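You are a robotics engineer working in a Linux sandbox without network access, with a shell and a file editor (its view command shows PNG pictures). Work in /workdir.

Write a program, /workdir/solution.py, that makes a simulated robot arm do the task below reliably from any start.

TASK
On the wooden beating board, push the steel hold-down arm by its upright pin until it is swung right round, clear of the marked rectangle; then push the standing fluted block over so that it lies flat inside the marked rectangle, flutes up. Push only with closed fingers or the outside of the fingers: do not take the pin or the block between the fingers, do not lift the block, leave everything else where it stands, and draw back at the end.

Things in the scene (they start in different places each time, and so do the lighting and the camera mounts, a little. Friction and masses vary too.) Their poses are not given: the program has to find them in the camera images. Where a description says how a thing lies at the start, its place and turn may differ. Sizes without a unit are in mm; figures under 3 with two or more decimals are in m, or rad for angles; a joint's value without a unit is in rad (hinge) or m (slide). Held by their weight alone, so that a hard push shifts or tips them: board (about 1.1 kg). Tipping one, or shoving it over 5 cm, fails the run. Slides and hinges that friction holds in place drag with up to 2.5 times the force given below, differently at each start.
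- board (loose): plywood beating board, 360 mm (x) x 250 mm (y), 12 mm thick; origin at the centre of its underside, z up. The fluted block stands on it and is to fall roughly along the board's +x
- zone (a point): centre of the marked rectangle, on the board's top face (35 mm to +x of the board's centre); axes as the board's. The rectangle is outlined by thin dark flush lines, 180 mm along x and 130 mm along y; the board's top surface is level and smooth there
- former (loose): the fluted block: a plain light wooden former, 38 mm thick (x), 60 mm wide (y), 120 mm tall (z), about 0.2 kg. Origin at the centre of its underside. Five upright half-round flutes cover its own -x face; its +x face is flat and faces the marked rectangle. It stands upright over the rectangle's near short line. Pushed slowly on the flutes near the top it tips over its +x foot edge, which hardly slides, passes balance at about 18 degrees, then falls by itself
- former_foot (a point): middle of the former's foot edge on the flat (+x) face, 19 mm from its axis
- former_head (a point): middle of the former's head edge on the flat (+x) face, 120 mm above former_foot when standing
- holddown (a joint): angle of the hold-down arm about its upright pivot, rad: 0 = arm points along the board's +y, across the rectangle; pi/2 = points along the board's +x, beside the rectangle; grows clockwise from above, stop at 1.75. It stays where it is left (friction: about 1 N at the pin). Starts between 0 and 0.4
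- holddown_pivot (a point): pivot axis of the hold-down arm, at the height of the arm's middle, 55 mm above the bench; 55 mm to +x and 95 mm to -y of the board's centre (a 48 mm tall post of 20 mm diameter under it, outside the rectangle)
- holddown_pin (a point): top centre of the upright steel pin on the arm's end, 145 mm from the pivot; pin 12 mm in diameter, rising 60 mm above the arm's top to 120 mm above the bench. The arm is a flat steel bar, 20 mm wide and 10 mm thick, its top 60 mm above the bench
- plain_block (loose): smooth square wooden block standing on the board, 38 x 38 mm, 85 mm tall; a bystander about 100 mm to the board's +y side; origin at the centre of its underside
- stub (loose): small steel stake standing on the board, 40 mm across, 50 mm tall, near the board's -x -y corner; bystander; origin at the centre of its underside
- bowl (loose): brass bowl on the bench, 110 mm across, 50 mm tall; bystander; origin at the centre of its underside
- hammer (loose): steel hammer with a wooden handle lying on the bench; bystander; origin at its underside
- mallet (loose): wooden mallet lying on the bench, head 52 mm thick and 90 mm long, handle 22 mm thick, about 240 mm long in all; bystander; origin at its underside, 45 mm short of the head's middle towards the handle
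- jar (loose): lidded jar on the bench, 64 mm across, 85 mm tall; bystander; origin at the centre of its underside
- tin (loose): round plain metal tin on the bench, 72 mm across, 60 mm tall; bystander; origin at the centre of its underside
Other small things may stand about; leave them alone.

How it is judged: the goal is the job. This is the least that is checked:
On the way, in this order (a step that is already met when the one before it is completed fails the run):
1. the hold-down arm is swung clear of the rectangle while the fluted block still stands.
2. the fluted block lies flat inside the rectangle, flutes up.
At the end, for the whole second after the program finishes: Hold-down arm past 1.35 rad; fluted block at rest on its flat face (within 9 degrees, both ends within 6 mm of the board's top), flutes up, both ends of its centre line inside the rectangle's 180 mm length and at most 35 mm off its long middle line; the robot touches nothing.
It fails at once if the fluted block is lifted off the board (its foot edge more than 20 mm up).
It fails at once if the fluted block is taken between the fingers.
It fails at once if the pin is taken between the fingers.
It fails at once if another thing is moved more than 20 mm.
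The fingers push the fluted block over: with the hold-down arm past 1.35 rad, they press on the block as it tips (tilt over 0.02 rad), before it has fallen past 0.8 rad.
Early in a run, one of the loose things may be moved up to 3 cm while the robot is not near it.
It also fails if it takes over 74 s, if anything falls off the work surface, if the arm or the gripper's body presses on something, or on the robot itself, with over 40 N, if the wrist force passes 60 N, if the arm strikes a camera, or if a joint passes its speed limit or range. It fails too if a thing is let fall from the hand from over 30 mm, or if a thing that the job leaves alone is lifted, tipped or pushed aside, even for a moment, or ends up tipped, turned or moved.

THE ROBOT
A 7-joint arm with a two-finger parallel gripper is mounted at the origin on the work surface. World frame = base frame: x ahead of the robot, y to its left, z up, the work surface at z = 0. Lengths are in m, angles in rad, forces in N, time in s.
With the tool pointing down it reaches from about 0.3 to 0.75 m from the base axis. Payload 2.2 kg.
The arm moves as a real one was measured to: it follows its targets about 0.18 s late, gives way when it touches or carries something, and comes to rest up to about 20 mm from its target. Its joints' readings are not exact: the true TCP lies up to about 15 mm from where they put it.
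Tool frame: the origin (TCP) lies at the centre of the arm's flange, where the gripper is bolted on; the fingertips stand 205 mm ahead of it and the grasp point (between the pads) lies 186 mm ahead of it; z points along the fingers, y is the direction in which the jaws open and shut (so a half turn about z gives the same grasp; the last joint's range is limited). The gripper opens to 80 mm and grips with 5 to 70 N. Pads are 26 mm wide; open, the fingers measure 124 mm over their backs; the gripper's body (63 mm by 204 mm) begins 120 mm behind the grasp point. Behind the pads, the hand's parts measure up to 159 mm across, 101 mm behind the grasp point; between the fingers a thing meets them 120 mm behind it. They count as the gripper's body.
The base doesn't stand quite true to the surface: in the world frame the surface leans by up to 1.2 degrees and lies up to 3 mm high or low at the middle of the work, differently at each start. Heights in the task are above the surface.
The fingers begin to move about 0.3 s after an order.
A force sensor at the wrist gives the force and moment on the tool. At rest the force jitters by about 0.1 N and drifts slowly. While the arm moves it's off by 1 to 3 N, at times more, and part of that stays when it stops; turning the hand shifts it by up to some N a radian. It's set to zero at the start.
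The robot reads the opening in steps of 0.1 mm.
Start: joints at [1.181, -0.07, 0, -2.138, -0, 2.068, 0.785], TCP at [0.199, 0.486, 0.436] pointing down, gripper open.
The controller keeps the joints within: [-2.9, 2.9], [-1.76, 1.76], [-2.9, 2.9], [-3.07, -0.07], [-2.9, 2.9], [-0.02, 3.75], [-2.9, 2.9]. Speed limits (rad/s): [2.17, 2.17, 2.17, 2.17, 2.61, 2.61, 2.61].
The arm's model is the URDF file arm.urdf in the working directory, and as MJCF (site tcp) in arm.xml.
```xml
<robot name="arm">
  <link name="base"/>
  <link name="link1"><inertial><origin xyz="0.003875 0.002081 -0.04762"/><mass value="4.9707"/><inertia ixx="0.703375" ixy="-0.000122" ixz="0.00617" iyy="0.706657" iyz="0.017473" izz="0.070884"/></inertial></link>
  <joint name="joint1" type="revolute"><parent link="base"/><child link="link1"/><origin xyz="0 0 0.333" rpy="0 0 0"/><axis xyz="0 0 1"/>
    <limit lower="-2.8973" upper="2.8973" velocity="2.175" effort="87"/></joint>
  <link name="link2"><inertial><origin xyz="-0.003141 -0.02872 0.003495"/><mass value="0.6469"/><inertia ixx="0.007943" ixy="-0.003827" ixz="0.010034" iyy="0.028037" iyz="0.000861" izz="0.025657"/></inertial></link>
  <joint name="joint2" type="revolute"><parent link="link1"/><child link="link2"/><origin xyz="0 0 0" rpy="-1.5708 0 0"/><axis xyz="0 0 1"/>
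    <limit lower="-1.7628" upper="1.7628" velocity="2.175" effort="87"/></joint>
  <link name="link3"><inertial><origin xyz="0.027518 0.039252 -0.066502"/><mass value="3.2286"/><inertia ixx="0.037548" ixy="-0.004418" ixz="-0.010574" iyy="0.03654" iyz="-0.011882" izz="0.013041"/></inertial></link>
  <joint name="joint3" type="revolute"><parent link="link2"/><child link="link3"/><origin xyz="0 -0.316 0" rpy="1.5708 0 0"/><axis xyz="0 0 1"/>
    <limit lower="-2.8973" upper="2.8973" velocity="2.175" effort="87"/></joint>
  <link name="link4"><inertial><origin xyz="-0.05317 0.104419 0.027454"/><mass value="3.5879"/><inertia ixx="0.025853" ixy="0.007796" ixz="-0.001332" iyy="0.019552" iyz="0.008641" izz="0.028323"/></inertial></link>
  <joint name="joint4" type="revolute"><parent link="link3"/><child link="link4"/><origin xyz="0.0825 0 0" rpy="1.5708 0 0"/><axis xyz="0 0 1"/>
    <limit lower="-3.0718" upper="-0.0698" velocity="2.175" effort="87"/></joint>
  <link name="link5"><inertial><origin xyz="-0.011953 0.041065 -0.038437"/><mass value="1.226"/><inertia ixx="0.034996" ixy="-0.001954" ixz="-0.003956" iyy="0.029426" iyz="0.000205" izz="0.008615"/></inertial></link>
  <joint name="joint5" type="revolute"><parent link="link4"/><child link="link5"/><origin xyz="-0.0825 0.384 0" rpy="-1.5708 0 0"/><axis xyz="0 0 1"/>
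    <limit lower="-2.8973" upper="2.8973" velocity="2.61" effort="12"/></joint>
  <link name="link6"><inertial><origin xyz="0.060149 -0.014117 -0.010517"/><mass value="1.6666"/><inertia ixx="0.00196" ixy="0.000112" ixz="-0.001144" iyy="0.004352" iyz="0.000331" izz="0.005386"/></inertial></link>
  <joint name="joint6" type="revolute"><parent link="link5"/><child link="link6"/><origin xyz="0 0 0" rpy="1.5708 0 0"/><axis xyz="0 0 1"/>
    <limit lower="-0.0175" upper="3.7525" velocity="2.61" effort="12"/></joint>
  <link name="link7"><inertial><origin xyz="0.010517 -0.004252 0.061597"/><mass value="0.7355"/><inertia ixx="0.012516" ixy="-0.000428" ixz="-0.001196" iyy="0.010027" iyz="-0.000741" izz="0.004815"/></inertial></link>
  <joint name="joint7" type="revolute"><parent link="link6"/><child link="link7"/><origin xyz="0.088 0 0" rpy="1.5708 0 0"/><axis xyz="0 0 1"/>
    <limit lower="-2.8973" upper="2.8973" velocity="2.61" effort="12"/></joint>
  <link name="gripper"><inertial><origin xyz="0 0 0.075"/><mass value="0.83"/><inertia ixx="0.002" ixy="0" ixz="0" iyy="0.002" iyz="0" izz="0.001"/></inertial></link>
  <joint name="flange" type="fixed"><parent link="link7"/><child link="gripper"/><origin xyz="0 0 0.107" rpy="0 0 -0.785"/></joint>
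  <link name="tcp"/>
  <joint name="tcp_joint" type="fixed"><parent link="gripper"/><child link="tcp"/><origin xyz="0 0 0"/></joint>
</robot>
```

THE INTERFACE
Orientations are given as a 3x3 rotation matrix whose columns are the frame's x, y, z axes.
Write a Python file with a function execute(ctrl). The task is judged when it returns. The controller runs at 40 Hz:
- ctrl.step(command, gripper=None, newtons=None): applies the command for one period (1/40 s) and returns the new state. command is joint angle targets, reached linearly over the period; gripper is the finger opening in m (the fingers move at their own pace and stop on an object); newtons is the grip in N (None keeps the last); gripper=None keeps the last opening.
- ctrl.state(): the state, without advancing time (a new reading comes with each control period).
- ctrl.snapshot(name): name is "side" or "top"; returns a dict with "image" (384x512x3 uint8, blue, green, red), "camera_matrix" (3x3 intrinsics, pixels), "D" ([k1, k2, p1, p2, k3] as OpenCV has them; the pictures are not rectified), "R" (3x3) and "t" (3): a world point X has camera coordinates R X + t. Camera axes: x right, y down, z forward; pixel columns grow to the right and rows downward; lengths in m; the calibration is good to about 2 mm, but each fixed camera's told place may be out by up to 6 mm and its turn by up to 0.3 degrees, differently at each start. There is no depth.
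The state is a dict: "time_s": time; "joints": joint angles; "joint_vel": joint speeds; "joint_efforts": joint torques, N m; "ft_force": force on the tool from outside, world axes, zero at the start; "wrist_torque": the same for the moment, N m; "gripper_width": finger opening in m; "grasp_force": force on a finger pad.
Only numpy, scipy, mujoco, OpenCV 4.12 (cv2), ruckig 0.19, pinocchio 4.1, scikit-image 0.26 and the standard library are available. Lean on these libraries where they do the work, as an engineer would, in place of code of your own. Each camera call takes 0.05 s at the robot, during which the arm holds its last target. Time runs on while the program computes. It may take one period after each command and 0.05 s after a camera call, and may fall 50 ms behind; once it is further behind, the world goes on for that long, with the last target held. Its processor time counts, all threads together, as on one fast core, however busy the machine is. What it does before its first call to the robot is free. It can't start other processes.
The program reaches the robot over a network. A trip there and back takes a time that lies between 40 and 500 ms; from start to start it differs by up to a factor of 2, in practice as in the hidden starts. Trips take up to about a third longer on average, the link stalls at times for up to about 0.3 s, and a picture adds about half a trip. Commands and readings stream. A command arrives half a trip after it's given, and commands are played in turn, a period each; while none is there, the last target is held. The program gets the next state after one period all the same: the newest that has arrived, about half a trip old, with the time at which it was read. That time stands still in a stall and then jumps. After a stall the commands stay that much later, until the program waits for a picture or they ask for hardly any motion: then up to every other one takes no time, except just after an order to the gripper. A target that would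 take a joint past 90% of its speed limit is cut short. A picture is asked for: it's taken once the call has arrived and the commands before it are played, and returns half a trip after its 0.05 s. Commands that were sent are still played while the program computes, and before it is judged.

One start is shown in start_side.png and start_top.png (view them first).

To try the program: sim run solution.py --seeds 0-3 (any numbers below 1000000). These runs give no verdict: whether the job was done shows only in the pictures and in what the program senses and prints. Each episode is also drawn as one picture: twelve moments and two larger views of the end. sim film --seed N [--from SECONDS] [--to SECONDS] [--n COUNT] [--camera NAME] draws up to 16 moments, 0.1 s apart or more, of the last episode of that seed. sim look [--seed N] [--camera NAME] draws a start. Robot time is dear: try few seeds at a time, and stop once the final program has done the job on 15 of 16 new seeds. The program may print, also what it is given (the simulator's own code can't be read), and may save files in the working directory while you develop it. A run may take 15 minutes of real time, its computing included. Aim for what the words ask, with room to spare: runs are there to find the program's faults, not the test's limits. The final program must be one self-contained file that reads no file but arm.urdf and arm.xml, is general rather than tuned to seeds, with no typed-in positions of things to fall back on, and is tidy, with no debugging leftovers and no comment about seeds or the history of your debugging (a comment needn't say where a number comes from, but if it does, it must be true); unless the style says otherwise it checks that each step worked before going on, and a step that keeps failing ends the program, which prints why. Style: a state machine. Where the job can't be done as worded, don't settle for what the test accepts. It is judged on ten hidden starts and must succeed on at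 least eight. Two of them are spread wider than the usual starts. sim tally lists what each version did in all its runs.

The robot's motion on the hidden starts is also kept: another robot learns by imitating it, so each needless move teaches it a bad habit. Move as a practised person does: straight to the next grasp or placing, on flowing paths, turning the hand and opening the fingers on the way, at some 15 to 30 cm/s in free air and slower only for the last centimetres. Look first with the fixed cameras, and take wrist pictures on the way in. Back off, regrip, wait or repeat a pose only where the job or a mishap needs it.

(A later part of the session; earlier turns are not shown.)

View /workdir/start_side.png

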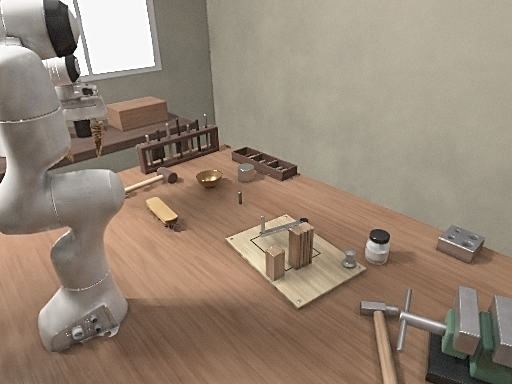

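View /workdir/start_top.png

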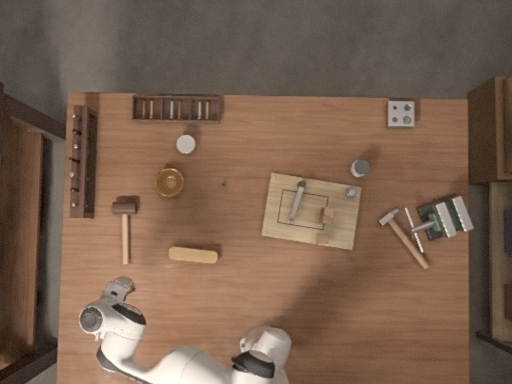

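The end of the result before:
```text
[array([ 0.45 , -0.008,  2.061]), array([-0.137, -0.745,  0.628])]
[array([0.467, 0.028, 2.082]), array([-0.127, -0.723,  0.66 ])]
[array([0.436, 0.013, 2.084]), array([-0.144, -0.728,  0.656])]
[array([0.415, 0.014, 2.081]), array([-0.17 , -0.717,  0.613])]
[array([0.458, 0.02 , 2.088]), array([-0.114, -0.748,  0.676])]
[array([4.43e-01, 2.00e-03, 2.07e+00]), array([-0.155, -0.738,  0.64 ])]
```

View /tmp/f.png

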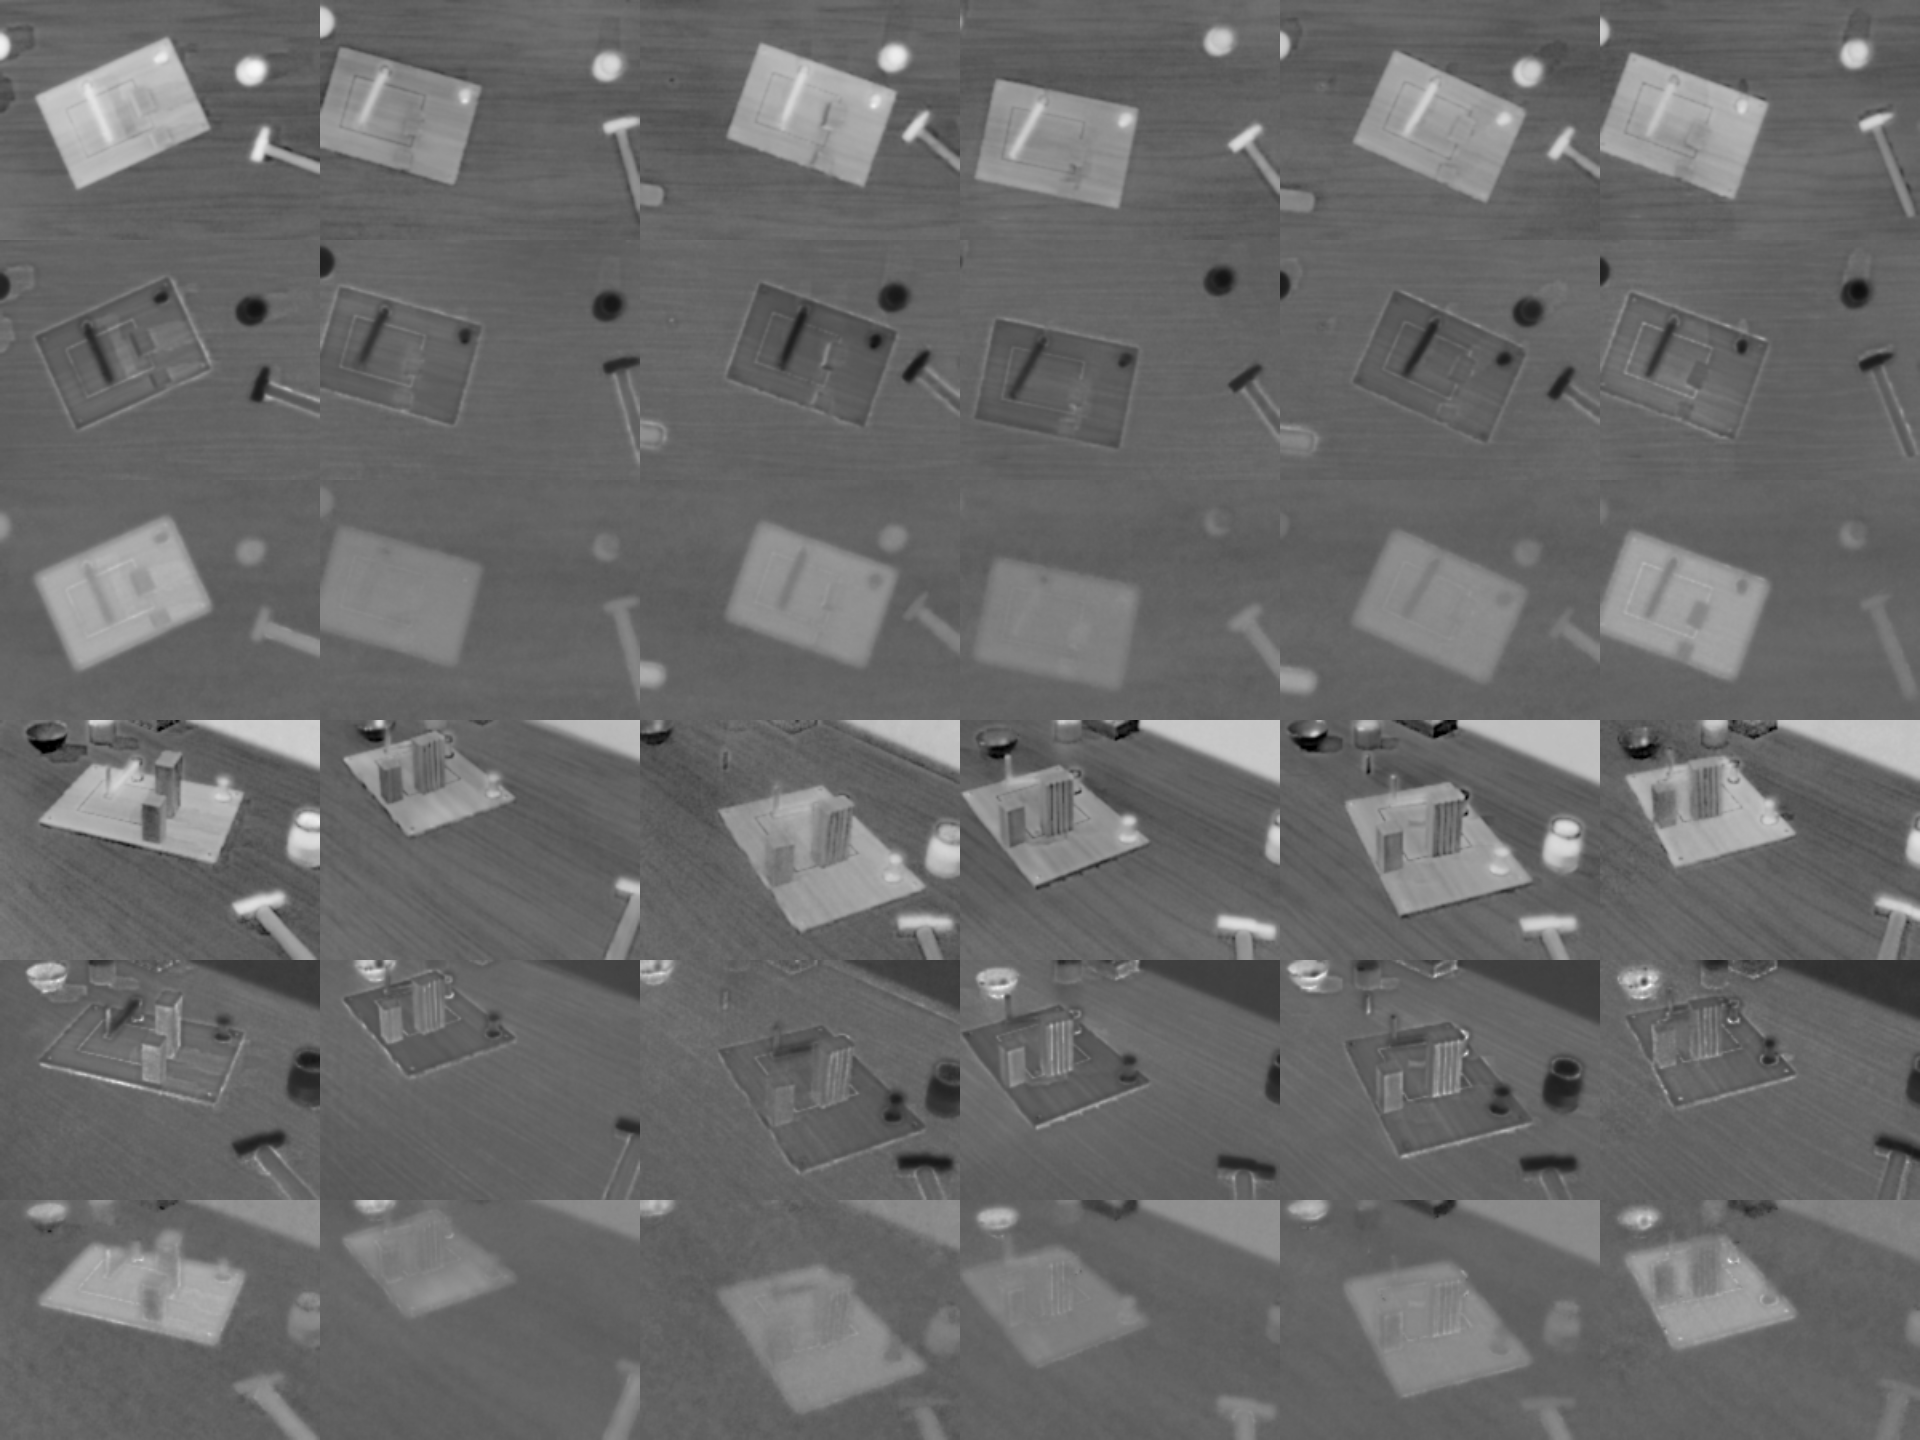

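```bash
cd /workdir; cat > dev/vision.py <<'E'
import itertools

import cv2
import mujoco
import numpy as np
from scipy.ndimage import map_coordinates
from scipy.optimize import least_squares
from scipy.spatial.transform import Rotation

cv2.setNumThreads(1)

# Geometry in the board's frame (origin at the centre of its underside), m and rad.
BOARD_HALF = np.array([0.180, 0.125])
BOARD_TOP = 0.012
ZONE_CENTRE = np.array([0.035, 0.0])
ZONE_HALF = np.array([0.090, 0.065])
PIVOT = np.array([0.055, -0.095])
PIN_REACH, PIN_RADIUS, PIN_TOP, BAR_TOP = 0.145, 0.006, 0.120, 0.060
BLOCK_SIZE = np.array([0.038, 0.060, 0.120])


class Failure(Exception):
    """A step that cannot be carried out; ends the program."""


def turn_z(angle):
    c, s = np.cos(angle), np.sin(angle)
    return np.array([[c, -s, 0.0], [s, c, 0.0], [0.0, 0.0, 1.0]])


def unit(v):
    return v / np.linalg.norm(v, axis=-1, keepdims=True)


def grid(*axes):
    return np.stack(np.meshgrid(*axes, indexing="ij"), -1).reshape(-1, len(axes))


def span(half, step):
    n = round(half / step)
    return np.arange(-n, n + 1) * step


class View:
    """One picture: its camera model and colour features that hardly depend on the lighting."""

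    def __init__(self, shot):
        self.K, self.D, self.R, self.t = (np.asarray(shot[k], float) for k in ("camera_matrix", "D", "R", "t"))
        self.place = -self.R.T @ self.t
        self.log = np.log(cv2.GaussianBlur(shot["image"].astype(np.float32), (0, 0), 0.6) + 4.0)
        blue, green, red = cv2.split(self.log)
        self.light = (blue + green + red) / 3
        self.pale = green - red
        self.grey = blue - red

    def project(self, points, aim=(0.0, 0.0)):
        """Pixels of world points; aim is a small correction of the camera's line of sight."""
        p = points @ self.R.T + self.t
        x, y = p[..., 0] / p[..., 2] + aim[0], p[..., 1] / p[..., 2] + aim[1]
        k1, k2, p1, p2, k3 = self.D
        r2 = x * x + y * y
        radial = 1 + r2 * (k1 + r2 * (k2 + r2 * k3))
        u = x * radial + 2 * p1 * x * y + p2 * (r2 + 2 * x * x)
        v = y * radial + 2 * p2 * x * y + p1 * (r2 + 2 * y * y)
        return np.stack([self.K[0, 0] * u + self.K[0, 2], self.K[1, 1] * v + self.K[1, 2]], -1)


def sample(image, pixels):
    """Bilinear samples of an image at an array of pixels (..., 2)."""
    rows = np.ascontiguousarray(pixels.reshape(-1, pixels.shape[-2], 2), np.float32)
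    out = cv2.remap(image, rows, None, cv2.INTER_LINEAR, borderMode=cv2.BORDER_REPLICATE)
    return out.reshape(pixels.shape[:-1] + image.shape[2:])


class Board:
    """The board's pose, with the camera corrections that make both pictures agree on it."""

    # Order: x, y, yaw, z, lean about x, lean about y, top camera's aim, side camera's aim.
    SPREAD = np.array([1.0, 1.0, 10.0, 0.003, 0.012, 0.012, 0.003, 0.003, 0.004, 0.004])

    def __init__(self, params):
        self.params = np.array(params, float)
        x, y, self.yaw, z, lean_x, lean_y = self.params[:6]
        self.origin = np.array([x, y, z])
        self.R = cv2.Rodrigues(np.array([lean_x, lean_y, 0.0]))[0] @ turn_z(self.yaw)
        self.aim = {"top": self.params[6:8], "side": self.params[8:10]}

    def to_world(self, points):
        return points @ self.R.T + self.origin

    def from_world(self, points):
        return (points - self.origin) @ self.R

    def pixels(self, views, name, points):
        return views[name].project(self.to_world(points), self.aim[name])


def outline(centre, half, step):
    """Points along a rectangle on the board's top, and their outward normals."""
    points, normals = [], []
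    for axis, sign in itertools.product((0, 1), (-1, 1)):
        along = span(half[1 - axis] - step, step)
        p = np.tile([*centre, BOARD_TOP], (len(along), 1))
        p[:, axis] += sign * half[axis]
        p[:, 1 - axis] += along
        points.append(p)
        normals.append(np.tile(np.eye(3)[axis] * sign, (len(along), 1)))
    return np.vstack(points), np.vstack(normals)


RIM = outline((0.0, 0.0), BOARD_HALF, 0.012)
LINES = outline(ZONE_CENTRE, ZONE_HALF, 0.007)


def search_board(top):
    """Rough x, y and yaw of the board (up to a half turn): a matched filter over the arm's reach."""
    cell = 0.008
    xs, ys = np.arange(0.1, 1.0, cell), np.arange(-0.7, 0.7, cell)
    plan = sample(top.pale, top.project(grid(xs, ys, [BOARD_TOP]).reshape(len(xs), len(ys), 3)))
    plan = np.clip(plan - np.median(plan), 0.0, 0.12)
    reach = span(0.25, cell)
    cells = grid(reach, reach, [0.0])
    best = (-np.inf,)
    for yaw in np.arange(0.0, np.pi, np.radians(4)):
        outside = np.max(np.abs(cells @ turn_z(yaw))[:, :2] - BOARD_HALF, axis=1)
        inner, ring = outside < 0, (outside >= 0) & (outside < 0.025)
        kernel = (inner / inner.sum() - ring / ring.sum()).reshape(len(reach), -1).astype(np.float32)
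        _, score, _, (j, i) = cv2.minMaxLoc(cv2.filter2D(plan, -1, kernel, borderType=cv2.BORDER_REPLICATE))
        best = max(best, (score, xs[i], ys[j], yaw))
    return best[1:]


def match_marks(views, board, name, marks, reach):
    """Look across the board's rim or dark lines for where they really run in one picture."""
    points, outward = marks
    view = views[name]
    at = board.pixels(views, name, points)
    along = unit(board.pixels(views, name, points + 0.005 * np.cross(outward, [0, 0, 1])) - at)
    normal = along[:, ::-1] * [1, -1]
    normal *= np.sign(np.sum(normal * (board.pixels(views, name, points + 0.005 * outward) - at), 1))[:, None]
    shifts = span(reach, 0.25)

    def profile(image, extra):
        centre = at[:, None] + (shifts + extra)[None, :, None] * normal[:, None]
        return sum(sample(image, centre + k * along[:, None]) for k in (-1, 0, 1)) / 3

    if marks is LINES:
        response = np.minimum(profile(view.light, -2), profile(view.light, 2)) - profile(view.light, 0)
    else:
        image = view.light + 2 * view.pale
        response = profile(image, -0.75) - profile(image, 0.75)
    peak = response.argmax(1)
    good = (response.max(1) > 0.08) & (peak > 0) & (peak < len(shifts) - 1)
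    return points[good], (at + shifts[peak][:, None] * normal)[good], normal[good]


def refine_board(views, board, stages):
    """Fit the board to its rim and lines; returns it and the share of the lines found in the top view."""
    for names, reach in stages:
        matches = [(name, weight, *match_marks(views, board, name, marks, reach))
                   for name in names for marks, weight in ((RIM, 0.5), (LINES, 1.0))]
        centre = np.r_[board.params[:3], np.zeros(7)]

        def residuals(scaled):
            trial = Board(centre + scaled * 0.01)
            misses = [weight * np.sum((trial.pixels(views, name, points) - found) * normal, 1) / 0.4
                      for name, weight, points, found, normal in matches]
            return np.concatenate([np.arcsinh(np.concatenate(misses)), scaled * 0.01 / Board.SPREAD * 2])

        fit = least_squares(residuals, (board.params - centre) / 0.01, method="lm", max_nfev=80, xtol=1e-3, ftol=1e-3)
        board = Board(centre + fit.x * 0.01)
    return board, line_share(views, board)


def line_share(views, board):
    return max(len(match_marks(views, board, name, LINES, 1.0)[0]) for name in views) / len(LINES[0])


def find_board(views):
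    x, y, yaw = search_board(views["top"])
    fits = [refine_board(views, Board([x, y, yaw + turn] + [0.0] * 7), [(["top"], 4), (["top"], 2)]) for turn in (0, np.pi)]
    board = max(fits, key=lambda fit: fit[1])[0]
    return refine_board(views, board, [(["top", "side"], 7), (["top", "side"], 3), (["top", "side"], 1.5)])
E
cat > dev/t1.py <<'E'
import sys,pickle,time; sys.path.insert(0,'dev')
from vision import *
np.set_printoptions(precision=4,suppress=True,linewidth=200)
T=[]
for s in range(24):
    d=pickle.load(open(f'data/s{s}.pkl','rb'))
    t=time.process_time(); v={n:View(d[n]) for n in d}; b,q=find_board(v); print(s,b.params,round(q,2),round(time.process_time()-t,3))
    P=np.vstack([RIM[0],LINES[0]]); px=b.pixels(v,'side',P); c=px.mean(0).astype(int)-[75,65]
    im=cv2.resize(d['side']['image'][c[1]:c[1]+120,c[0]:c[0]+160],None,fx=4,fy=4,interpolation=cv2.INTER_CUBIC)
    for p in px: cv2.circle(im,tuple(((p-c+.5)*4-.5).round().astype(int)),1,(255,0,0),-1)
    T.append(im)
cv2.imwrite('/tmp/f.png',np.vstack([np.hstack(T[i:i+3]) for i in range(0,9,3)]))
E
OMP_NUM_THREADS=1 python dev/t1.py
```

View /tmp/f.png

```text
0 [ 0.572  -0.1228  1.1312 -0.0003  0.0124 -0.     -0.0021 -0.0028 -0.0012  0.0015] 0.85 0.117
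1 [ 0.5621 -0.0424  1.9727 -0.0012  0.0083  0.0101 -0.0056  0.0019  0.0047  0.0034] 0.79 0.116
2 [ 0.5706 -0.1152  1.2008  0.0001  0.0137 -0.0065  0.0001 -0.0027 -0.0019 -0.0017] 0.79 0.112
3 [ 0.5468 -0.016   1.6396 -0.0004  0.0005 -0.0127  0.0002 -0.0022 -0.0003  0.0009] 0.82 0.113
4 [ 0.5634 -0.0818  1.1887  0.0001 -0.0011  0.0092 -0.0001  0.0014 -0.0005 -0.0004] 0.83 0.114
5 [ 0.4955 -0.0526  1.3699  0.      0.0162 -0.0081 -0.0018 -0.0021  0.     -0.0026] 0.87 0.109
6 [ 0.5276 -0.1913  1.4548  0.0021  0.0058  0.0062  0.0025 -0.     -0.0006 -0.0042] 0.77 0.116
7 [ 0.5483  0.0868  1.3249  0.0013  0.0144 -0.0102  0.0004 -0.0031 -0.0032 -0.0025] 0.83 0.111
8 [ 0.5267  0.0725  1.8271 -0.0007  0.0013  0.004  -0.0015 -0.0006  0.0002  0.0023] 0.85 0.114
9 [ 0.6325 -0.1193  1.8168 -0.0006  0.0016  0.0058  0.0005 -0.0036 -0.0036  0.0031] 0.83 0.116
10 [ 0.5352 -0.1707  1.2478  0.0004  0.0069  0.0074  0.0005 -0.0007 -0.0002 -0.0014] 0.81 0.111
11 [ 0.4987  0.0452  1.1494  0.0006 -0.0023 -0.0007 -0.0002  0.0024  0.0019 -0.0022] 0.82 0.113
12 [ 0.4349  0.0836  1.2809  0.0005 -0.0051 -0.0142 -0.0012 -0.0044 -0.0024  0.0003] 0.8 0.113
13 [ 0.4782  0.0256  1.3527  0.0002  0.0093 -0.0017 -0.0012 -0.0042 -0.0015  0.001 ] 0.82 0.114
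14 [ 0.5108 -0.031   1.8967 -0.0004 -0.0019 -0.0116 -0.0011 -0.0004  0.0012  0.0015] 0.86 0.112
15 [ 0.5116 -0.1199  1.1559 -0.0019  0.0141 -0.0031 -0.0027 -0.0021  0.0017  0.0025] 0.8 0.115
16 [ 0.591  -0.0316  1.4288  0.0016 -0.007  -0.0047  0.002   0.0004  0.0001 -0.0038] 0.85 0.115
17 [ 0.5206 -0.0695  1.4484  0.0007  0.015  -0.0084 -0.004  -0.0005  0.0032 -0.0019] 0.73 0.113
18 [ 0.5047  0.033   1.1941  0.0006  0.0075 -0.0142 -0.0005 -0.0018 -0.0009 -0.0036] 0.82 0.112
19 [ 0.5341  0.0249  1.1792 -0.0002  0.0123 -0.0121 -0.0026 -0.0021  0.0001 -0.0016] 0.83 0.114
20 [ 0.5955 -0.1541  1.5879  0.0019 -0.0125 -0.008   0.0021  0.0001 -0.0003 -0.0015] 0.83 0.11
21 [ 0.542   0.0451  1.1994 -0.0013  0.0006  0.0012 -0.0029 -0.0027 -0.0004  0.0049] 0.83 0.113
22 [ 0.5774 -0.0415  1.7038  0.0005  0.0081  0.0004 -0.001  -0.0014 -0.0005 -0.0002] 0.76 0.112
23 [ 0.456  -0.0457  1.2186  0.0012 -0.0055 -0.0054 -0.0004 -0.0031 -0.0026  0.0001] 0.74 0.113
```

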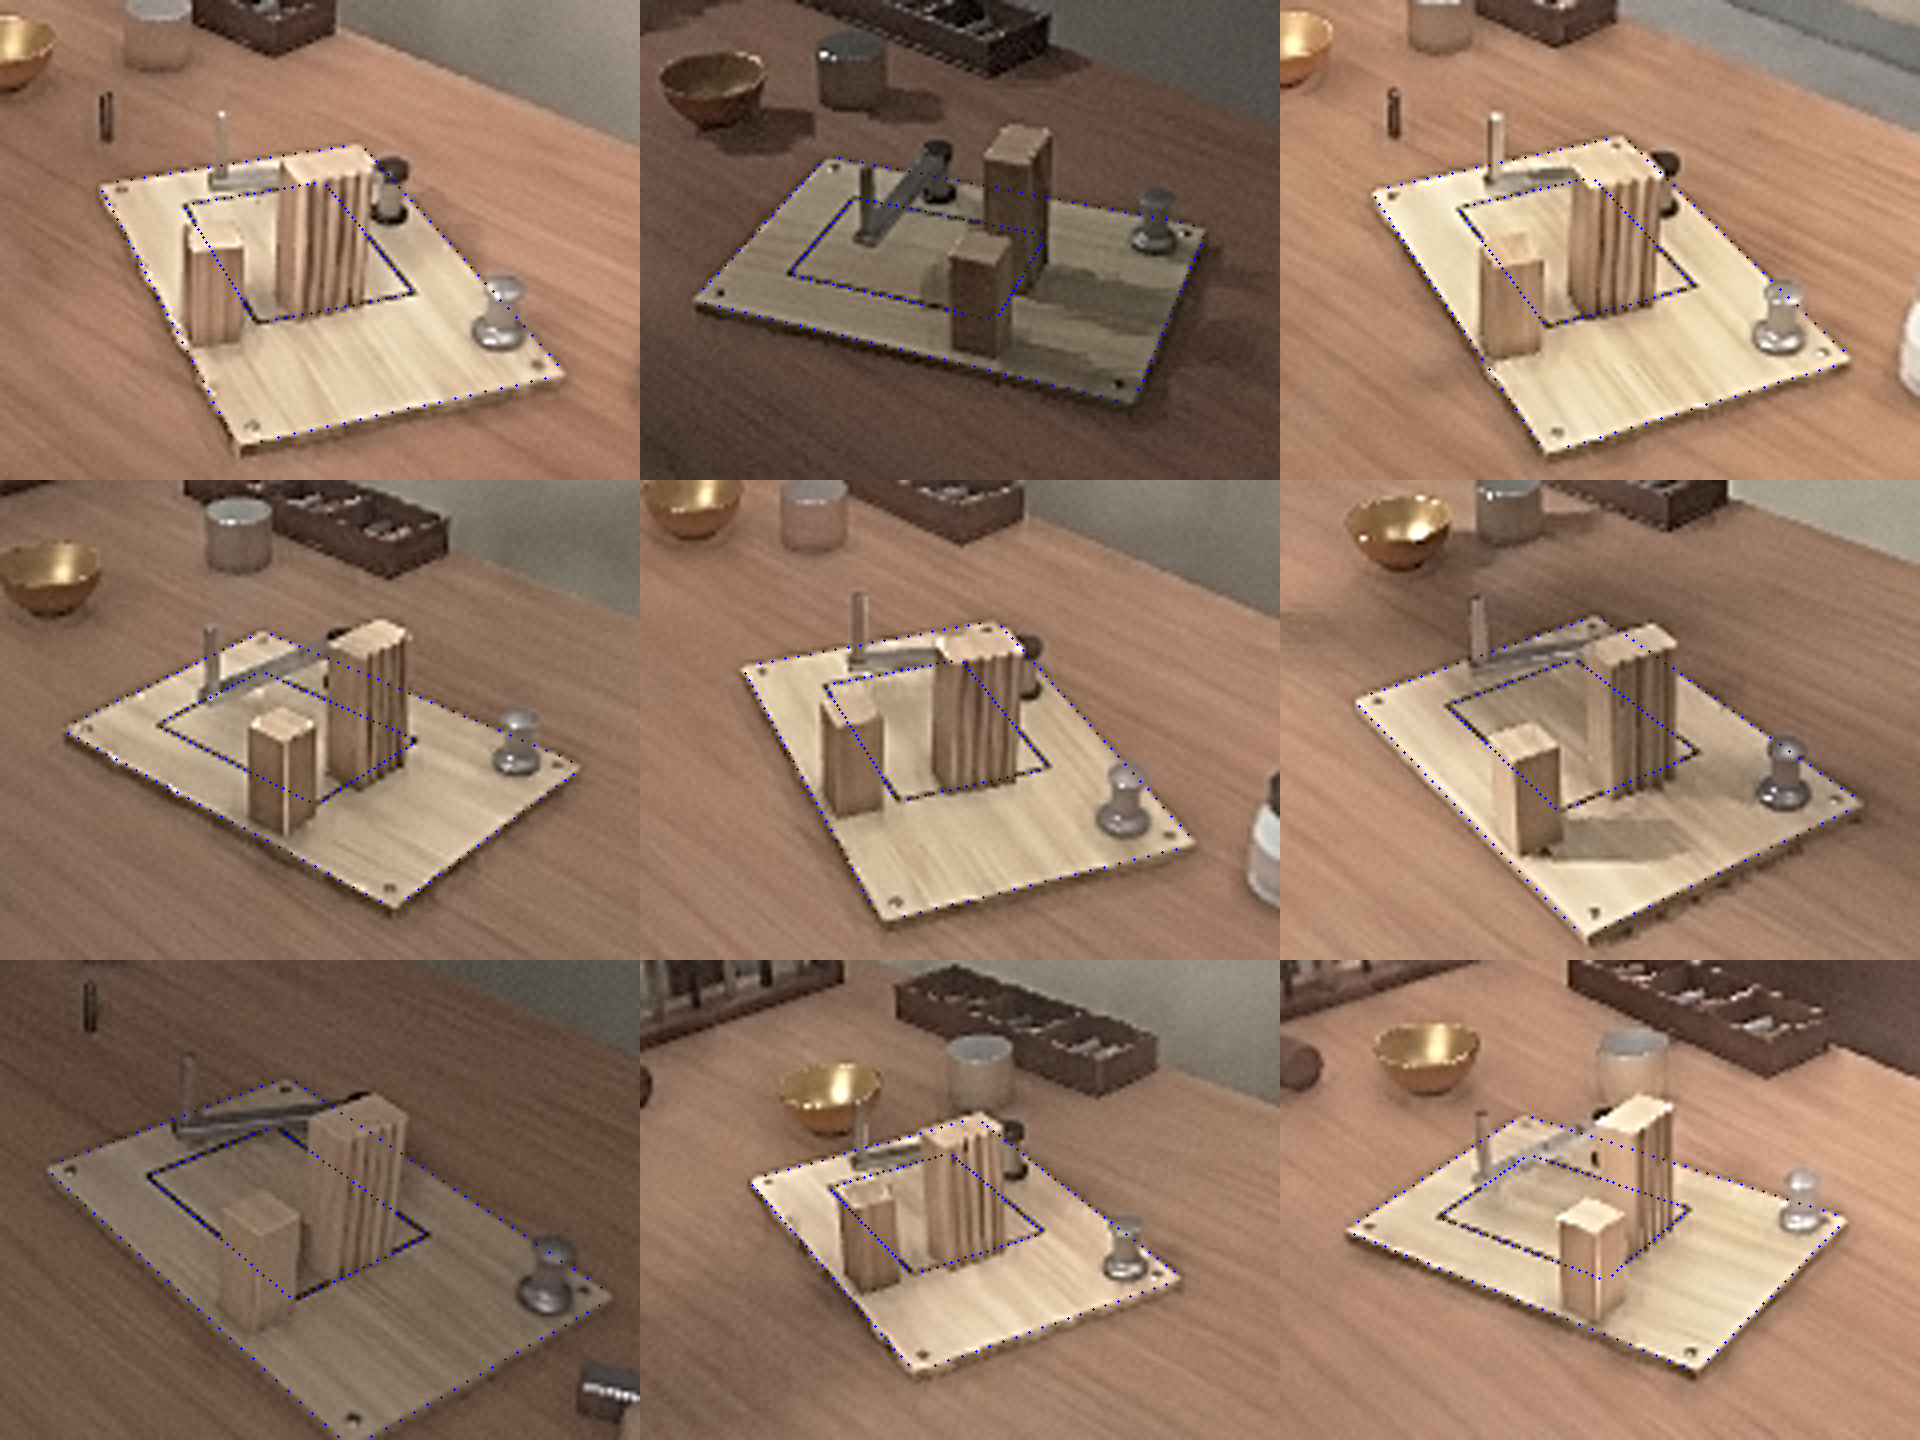

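```bash
cd /workdir; cat >> dev/vision.py <<'E'


def arm_axes(angle):
    """Unit vectors along the hold-down arm and in the way its pin travels, in the board's frame."""
    s, c, zero = np.sin(angle), np.cos(angle), np.zeros_like(angle)
    return np.stack([s, c, zero], -1), np.stack([c, -s, zero], -1)


def find_holddown(views, board):
    """Angle of the hold-down arm and the evidence for it: a grey bar with wood on both sides."""
    angles = np.arange(-0.2, 1.9, 0.01)
    along, across = arm_axes(angles)
    bar = np.r_[PIVOT, BAR_TOP] + along[:, None] * np.linspace(0.03, 0.14, 20)[:, None]
    score = np.zeros(len(angles))
    for name, weight in (("top", 1.0), ("side", 0.3)):
        def grey(offset):
            return sample(views[name].grey, board.pixels(views, name, bar + offset * across[:, None]))
        contrast = np.minimum(grey(-0.005) - grey(-0.018), grey(0.005) - grey(0.018))
        score += weight * np.clip(contrast, -0.1, 0.4).mean(1)
    return angles[score.argmax()], score.max()


def box_edges(size, eye):
    """End points of the edges of a box (origin at the centre of its underside) that are seen from eye."""
    half = size / 2
    centre = np.array([0.0, 0.0, half[2]])
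    edges = []
    for axis in range(3):
        i, j = (axis + 1) % 3, (axis + 2) % 3
        for si, sj in itertools.product((-1, 1), repeat=2):
            if si * (eye - centre)[i] > half[i] or sj * (eye - centre)[j] > half[j]:
                ends = np.zeros((2, 3))
                ends[:, axis], ends[:, i], ends[:, j] = (-1, 1), si, sj
                edges.append(centre + ends * half)
    return np.array(edges)


def edge_evidence(view, ends, gap):
    """For sets of edges (sets, edges, 2 ends, 2) in pixels: how steadily the colour changes across them."""
    run = ends[:, :, 1] - ends[:, :, 0]
    length = np.linalg.norm(run, axis=-1)
    normal = gap * (run / (length[..., None] + 1e-9))[..., ::-1] * [1, -1]
    points = ends[:, :, :1] + run[:, :, None] * np.linspace(0.08, 0.92, 8)[:, None]
    points, normal = points.astype(np.float32), normal.astype(np.float32)[:, :, None]
    flat = (len(ends), -1, 2)
    step = sample(view.colour, (points + normal).reshape(flat)) - sample(view.colour, (points - normal).reshape(flat))
    step = np.clip(step, -0.3, 0.3).reshape(*points.shape[:3], 3).mean(2)
    return np.sum(np.sqrt(length) * np.sqrt(np.linalg.norm(step, axis=-1)), 1), np.sqrt(length).sum(1)


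def block_evidence(views, board, size, poses, gap):
    """Mean edge evidence for a box of the given size at each pose (x, y, yaw) on the board."""
    c, s = np.cos(poses[:, 2, None, None]), np.sin(poses[:, 2, None, None])
    total = weight = 0.0
    for name, view in views.items():
        e = box_edges(size, board.from_world(view.place) - [*poses[:, :2].mean(0), BOARD_TOP])
        ends = np.stack([poses[:, 0, None, None] + c * e[..., 0] - s * e[..., 1],
                         poses[:, 1, None, None] + s * e[..., 0] + c * e[..., 1],
                         np.broadcast_to(e[..., 2] + BOARD_TOP, (len(poses), *e.shape[:2]))], -1)
        evidence, length = edge_evidence(view, board.pixels(views, name, ends), gap)
        total, weight = total + evidence, weight + length
    return total / weight


def find_box(views, board, size, centre, reach):
    """Pose (x, y, yaw) of a box near centre, and the evidence for it; coarse search, then fine."""
    poses = grid(span(reach[0], 0.003), span(reach[1], 0.003), span(0.15, 0.15)) + [*centre, 0.0]
    best = poses[block_evidence(views, board, size, poses, 1.25).argmax()]
    poses = best + grid(span(0.004, 0.001), span(0.004, 0.001), span(0.2, 0.04))
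    score = block_evidence(views, board, size, poses, 1.0)
    return poses[score.argmax()], score.max()
E
python - <<'E'
s=open('dev/vision.py').read()
s=s.replace("        self.grey = blue - red\n","        self.grey = blue - red\n        self.colour = cv2.merge([self.light, 3 * self.pale, 1.5 * self.grey])\n")
open('dev/vision.py','w').write(s)
E
cat > dev/t2.py <<'E'
import sys,pickle,time; sys.path.insert(0,'dev')
from vision import *
np.set_printoptions(precision=4,suppress=True,linewidth=200)
T=[]
for s in range(24):
    d=pickle.load(open(f'data/s{s}.pkl','rb'))
    v={n:View(d[n]) for n in d}; b,q=find_board(v); t=time.process_time(); 
    a,sa=find_holddown(v,b); p,sp=find_box(v,b,BLOCK_SIZE,(-0.055,0),(.045,.045))
    print(s,round(a,2),round(sa,2),p,round(sp,2),round(time.process_time()-t,3), find_box(v,b,np.array([.038,.038,.085]),(-0.055,.1),(.045,.03)))
    c=b.pixels(v,'side',np.array([-.0,0,.06])).astype(int)-[40,40]
    im=cv2.resize(d['side']['image'][c[1]:c[1]+80,c[0]:c[0]+80],None,fx=4,fy=4,interpolation=cv2.INTER_CUBIC)
    E=box_edges(BLOCK_SIZE,b.from_world(v['side'].place))@turn_z(p[2]).T+[p[0],p[1],BOARD_TOP]
    pin=np.r_[PIVOT,0]+arm_axes(a)[0]*PIN_REACH
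    E=np.concatenate([E,[[pin+[0,0,.06],pin+[0,0,.12]]]])
    for e in b.pixels(v,'side',E): cv2.line(im,*[tuple(((p-c+.5)*4-.5).round().astype(int)) for p in e],(255,0,0),1)
    T.append(im)
cv2.imwrite('/tmp/f.png',np.vstack([np.hstack(T[i:i+6]) for i in range(0,24,6)]))
E
OMP_NUM_THREADS=1 python dev/t2.py
```

View /tmp/f.png

```text
0 0.19 0.15 [-0.041  0.007  0.15 ] 0.5 0.051 (array([-0.055,  0.102, -0.23 ]), np.float64(0.472618891273859))
1 0.03 0.17 [-0.049 -0.005  0.04 ] 0.5 0.045 (array([-0.055,  0.094, -0.04 ]), np.float64(0.48078769074840527))
2 0.22 0.14 [-0.044  0.005  0.11 ] 0.44 0.047 (array([-0.062,  0.1  , -0.04 ]), np.float64(0.44263735374082314))
3 0.11 0.13 [-0.051 -0.001  0.08 ] 0.5 0.047 (array([-0.049,  0.097, -0.04 ]), np.float64(0.5477920285848278))
4 0.2 0.15 [-0.045 -0.003  0.   ] 0.48 0.047 (array([-0.043,  0.099, -0.03 ]), np.float64(0.4628210897844131))
5 0.32 0.18 [-0.053 -0.001  0.04 ] 0.45 0.047 (array([-0.069,  0.101,  0.   ]), np.float64(0.4748801258106482))
6 0.38 0.18 [-0.039  0.004  0.08 ] 0.42 0.047 (array([-0.05 ,  0.096,  0.   ]), np.float64(0.3835321319248145))
7 0.14 0.14 [-0.049  0.008  0.15 ] 0.45 0.047 (array([-0.043,  0.099, -0.15 ]), np.float64(0.4558770277028003))
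8 0.17 0.21 [-0.041 -0.001  0.   ] 0.53 0.047 (array([-0.067,  0.099, -0.07 ]), np.float64(0.49985658362766894))
9 0.05 0.15 [-0.043  0.009  0.11 ] 0.4 0.048 (array([-0.07 ,  0.098, -0.12 ]), np.float64(0.445088841782407))
10 0.06 0.14 [-0.046 -0.008  0.19 ] 0.46 0.047 (array([-0.057,  0.101,  0.08 ]), np.float64(0.43205660118658856))
11 0.26 0.18 [-0.05   0.011 -0.19 ] 0.54 0.043 (array([-0.041,  0.101, -0.07 ]), np.float64(0.5197777984452712))
12 0.01 0.15 [-0.048 -0.012 -0.35 ] 0.48 0.045 (array([-0.043,  0.102,  0.08 ]), np.float64(0.49377140478377074))
13 0.29 0.15 [-0.051  0.009 -0.07 ] 0.4 0.042 (array([-0.041,  0.1  ,  0.04 ]), np.float64(0.46078993548684155))
14 0.29 0.17 [-0.043  0.003  0.04 ] 0.43 0.042 (array([-0.056,  0.1  , -0.11 ]), np.float64(0.5108345406848309))
15 0.1 0.17 [-0.045 -0.008  0.07 ] 0.45 0.046 (array([-0.057,  0.101,  0.08 ]), np.float64(0.49035449626651983))
16 0.34 0.15 [-0.043 -0.012  0.11 ] 0.5 0.047 (array([-0.069,  0.1  ,  0.08 ]), np.float64(0.5492970532100158))
17 0.22 0.12 [-0.051 -0.003  0.15 ] 0.44 0.047 (array([-0.049,  0.093,  0.08 ]), np.float64(0.4041550674982723))
18 0.33 0.14 [-0.039  0.001  0.07 ] 0.5 0.043 (array([-0.057,  0.096,  0.11 ]), np.float64(0.45550351621630375))
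19 0.2 0.1 [-0.049  0.006  0.01 ] 0.48 0.047 (array([-0.059,  0.1  , -0.04 ]), np.float64(0.5057351442552308))
20 0.31 0.19 [-0.047 -0.008  0.15 ] 0.48 0.048 (array([-0.051,  0.103,  0.   ]), np.float64(0.44693501747660774))
21 0.08 0.13 [-0.044  0.011 -0.12 ] 0.48 0.048 (array([-0.038,  0.099,  0.08 ]), np.float64(0.42190828050435986))
22 0.18 0.14 [-0.047  0.012  0.15 ] 0.4 0.048 (array([-0.066,  0.097, -0.11 ]), np.float64(0.35264973978774466))
23 0.08 0.15 [-0.045  0.009  0.15 ] 0.43 0.046 (array([-0.05 ,  0.099,  0.08 ]), np.float64(0.44554099458522295))
```

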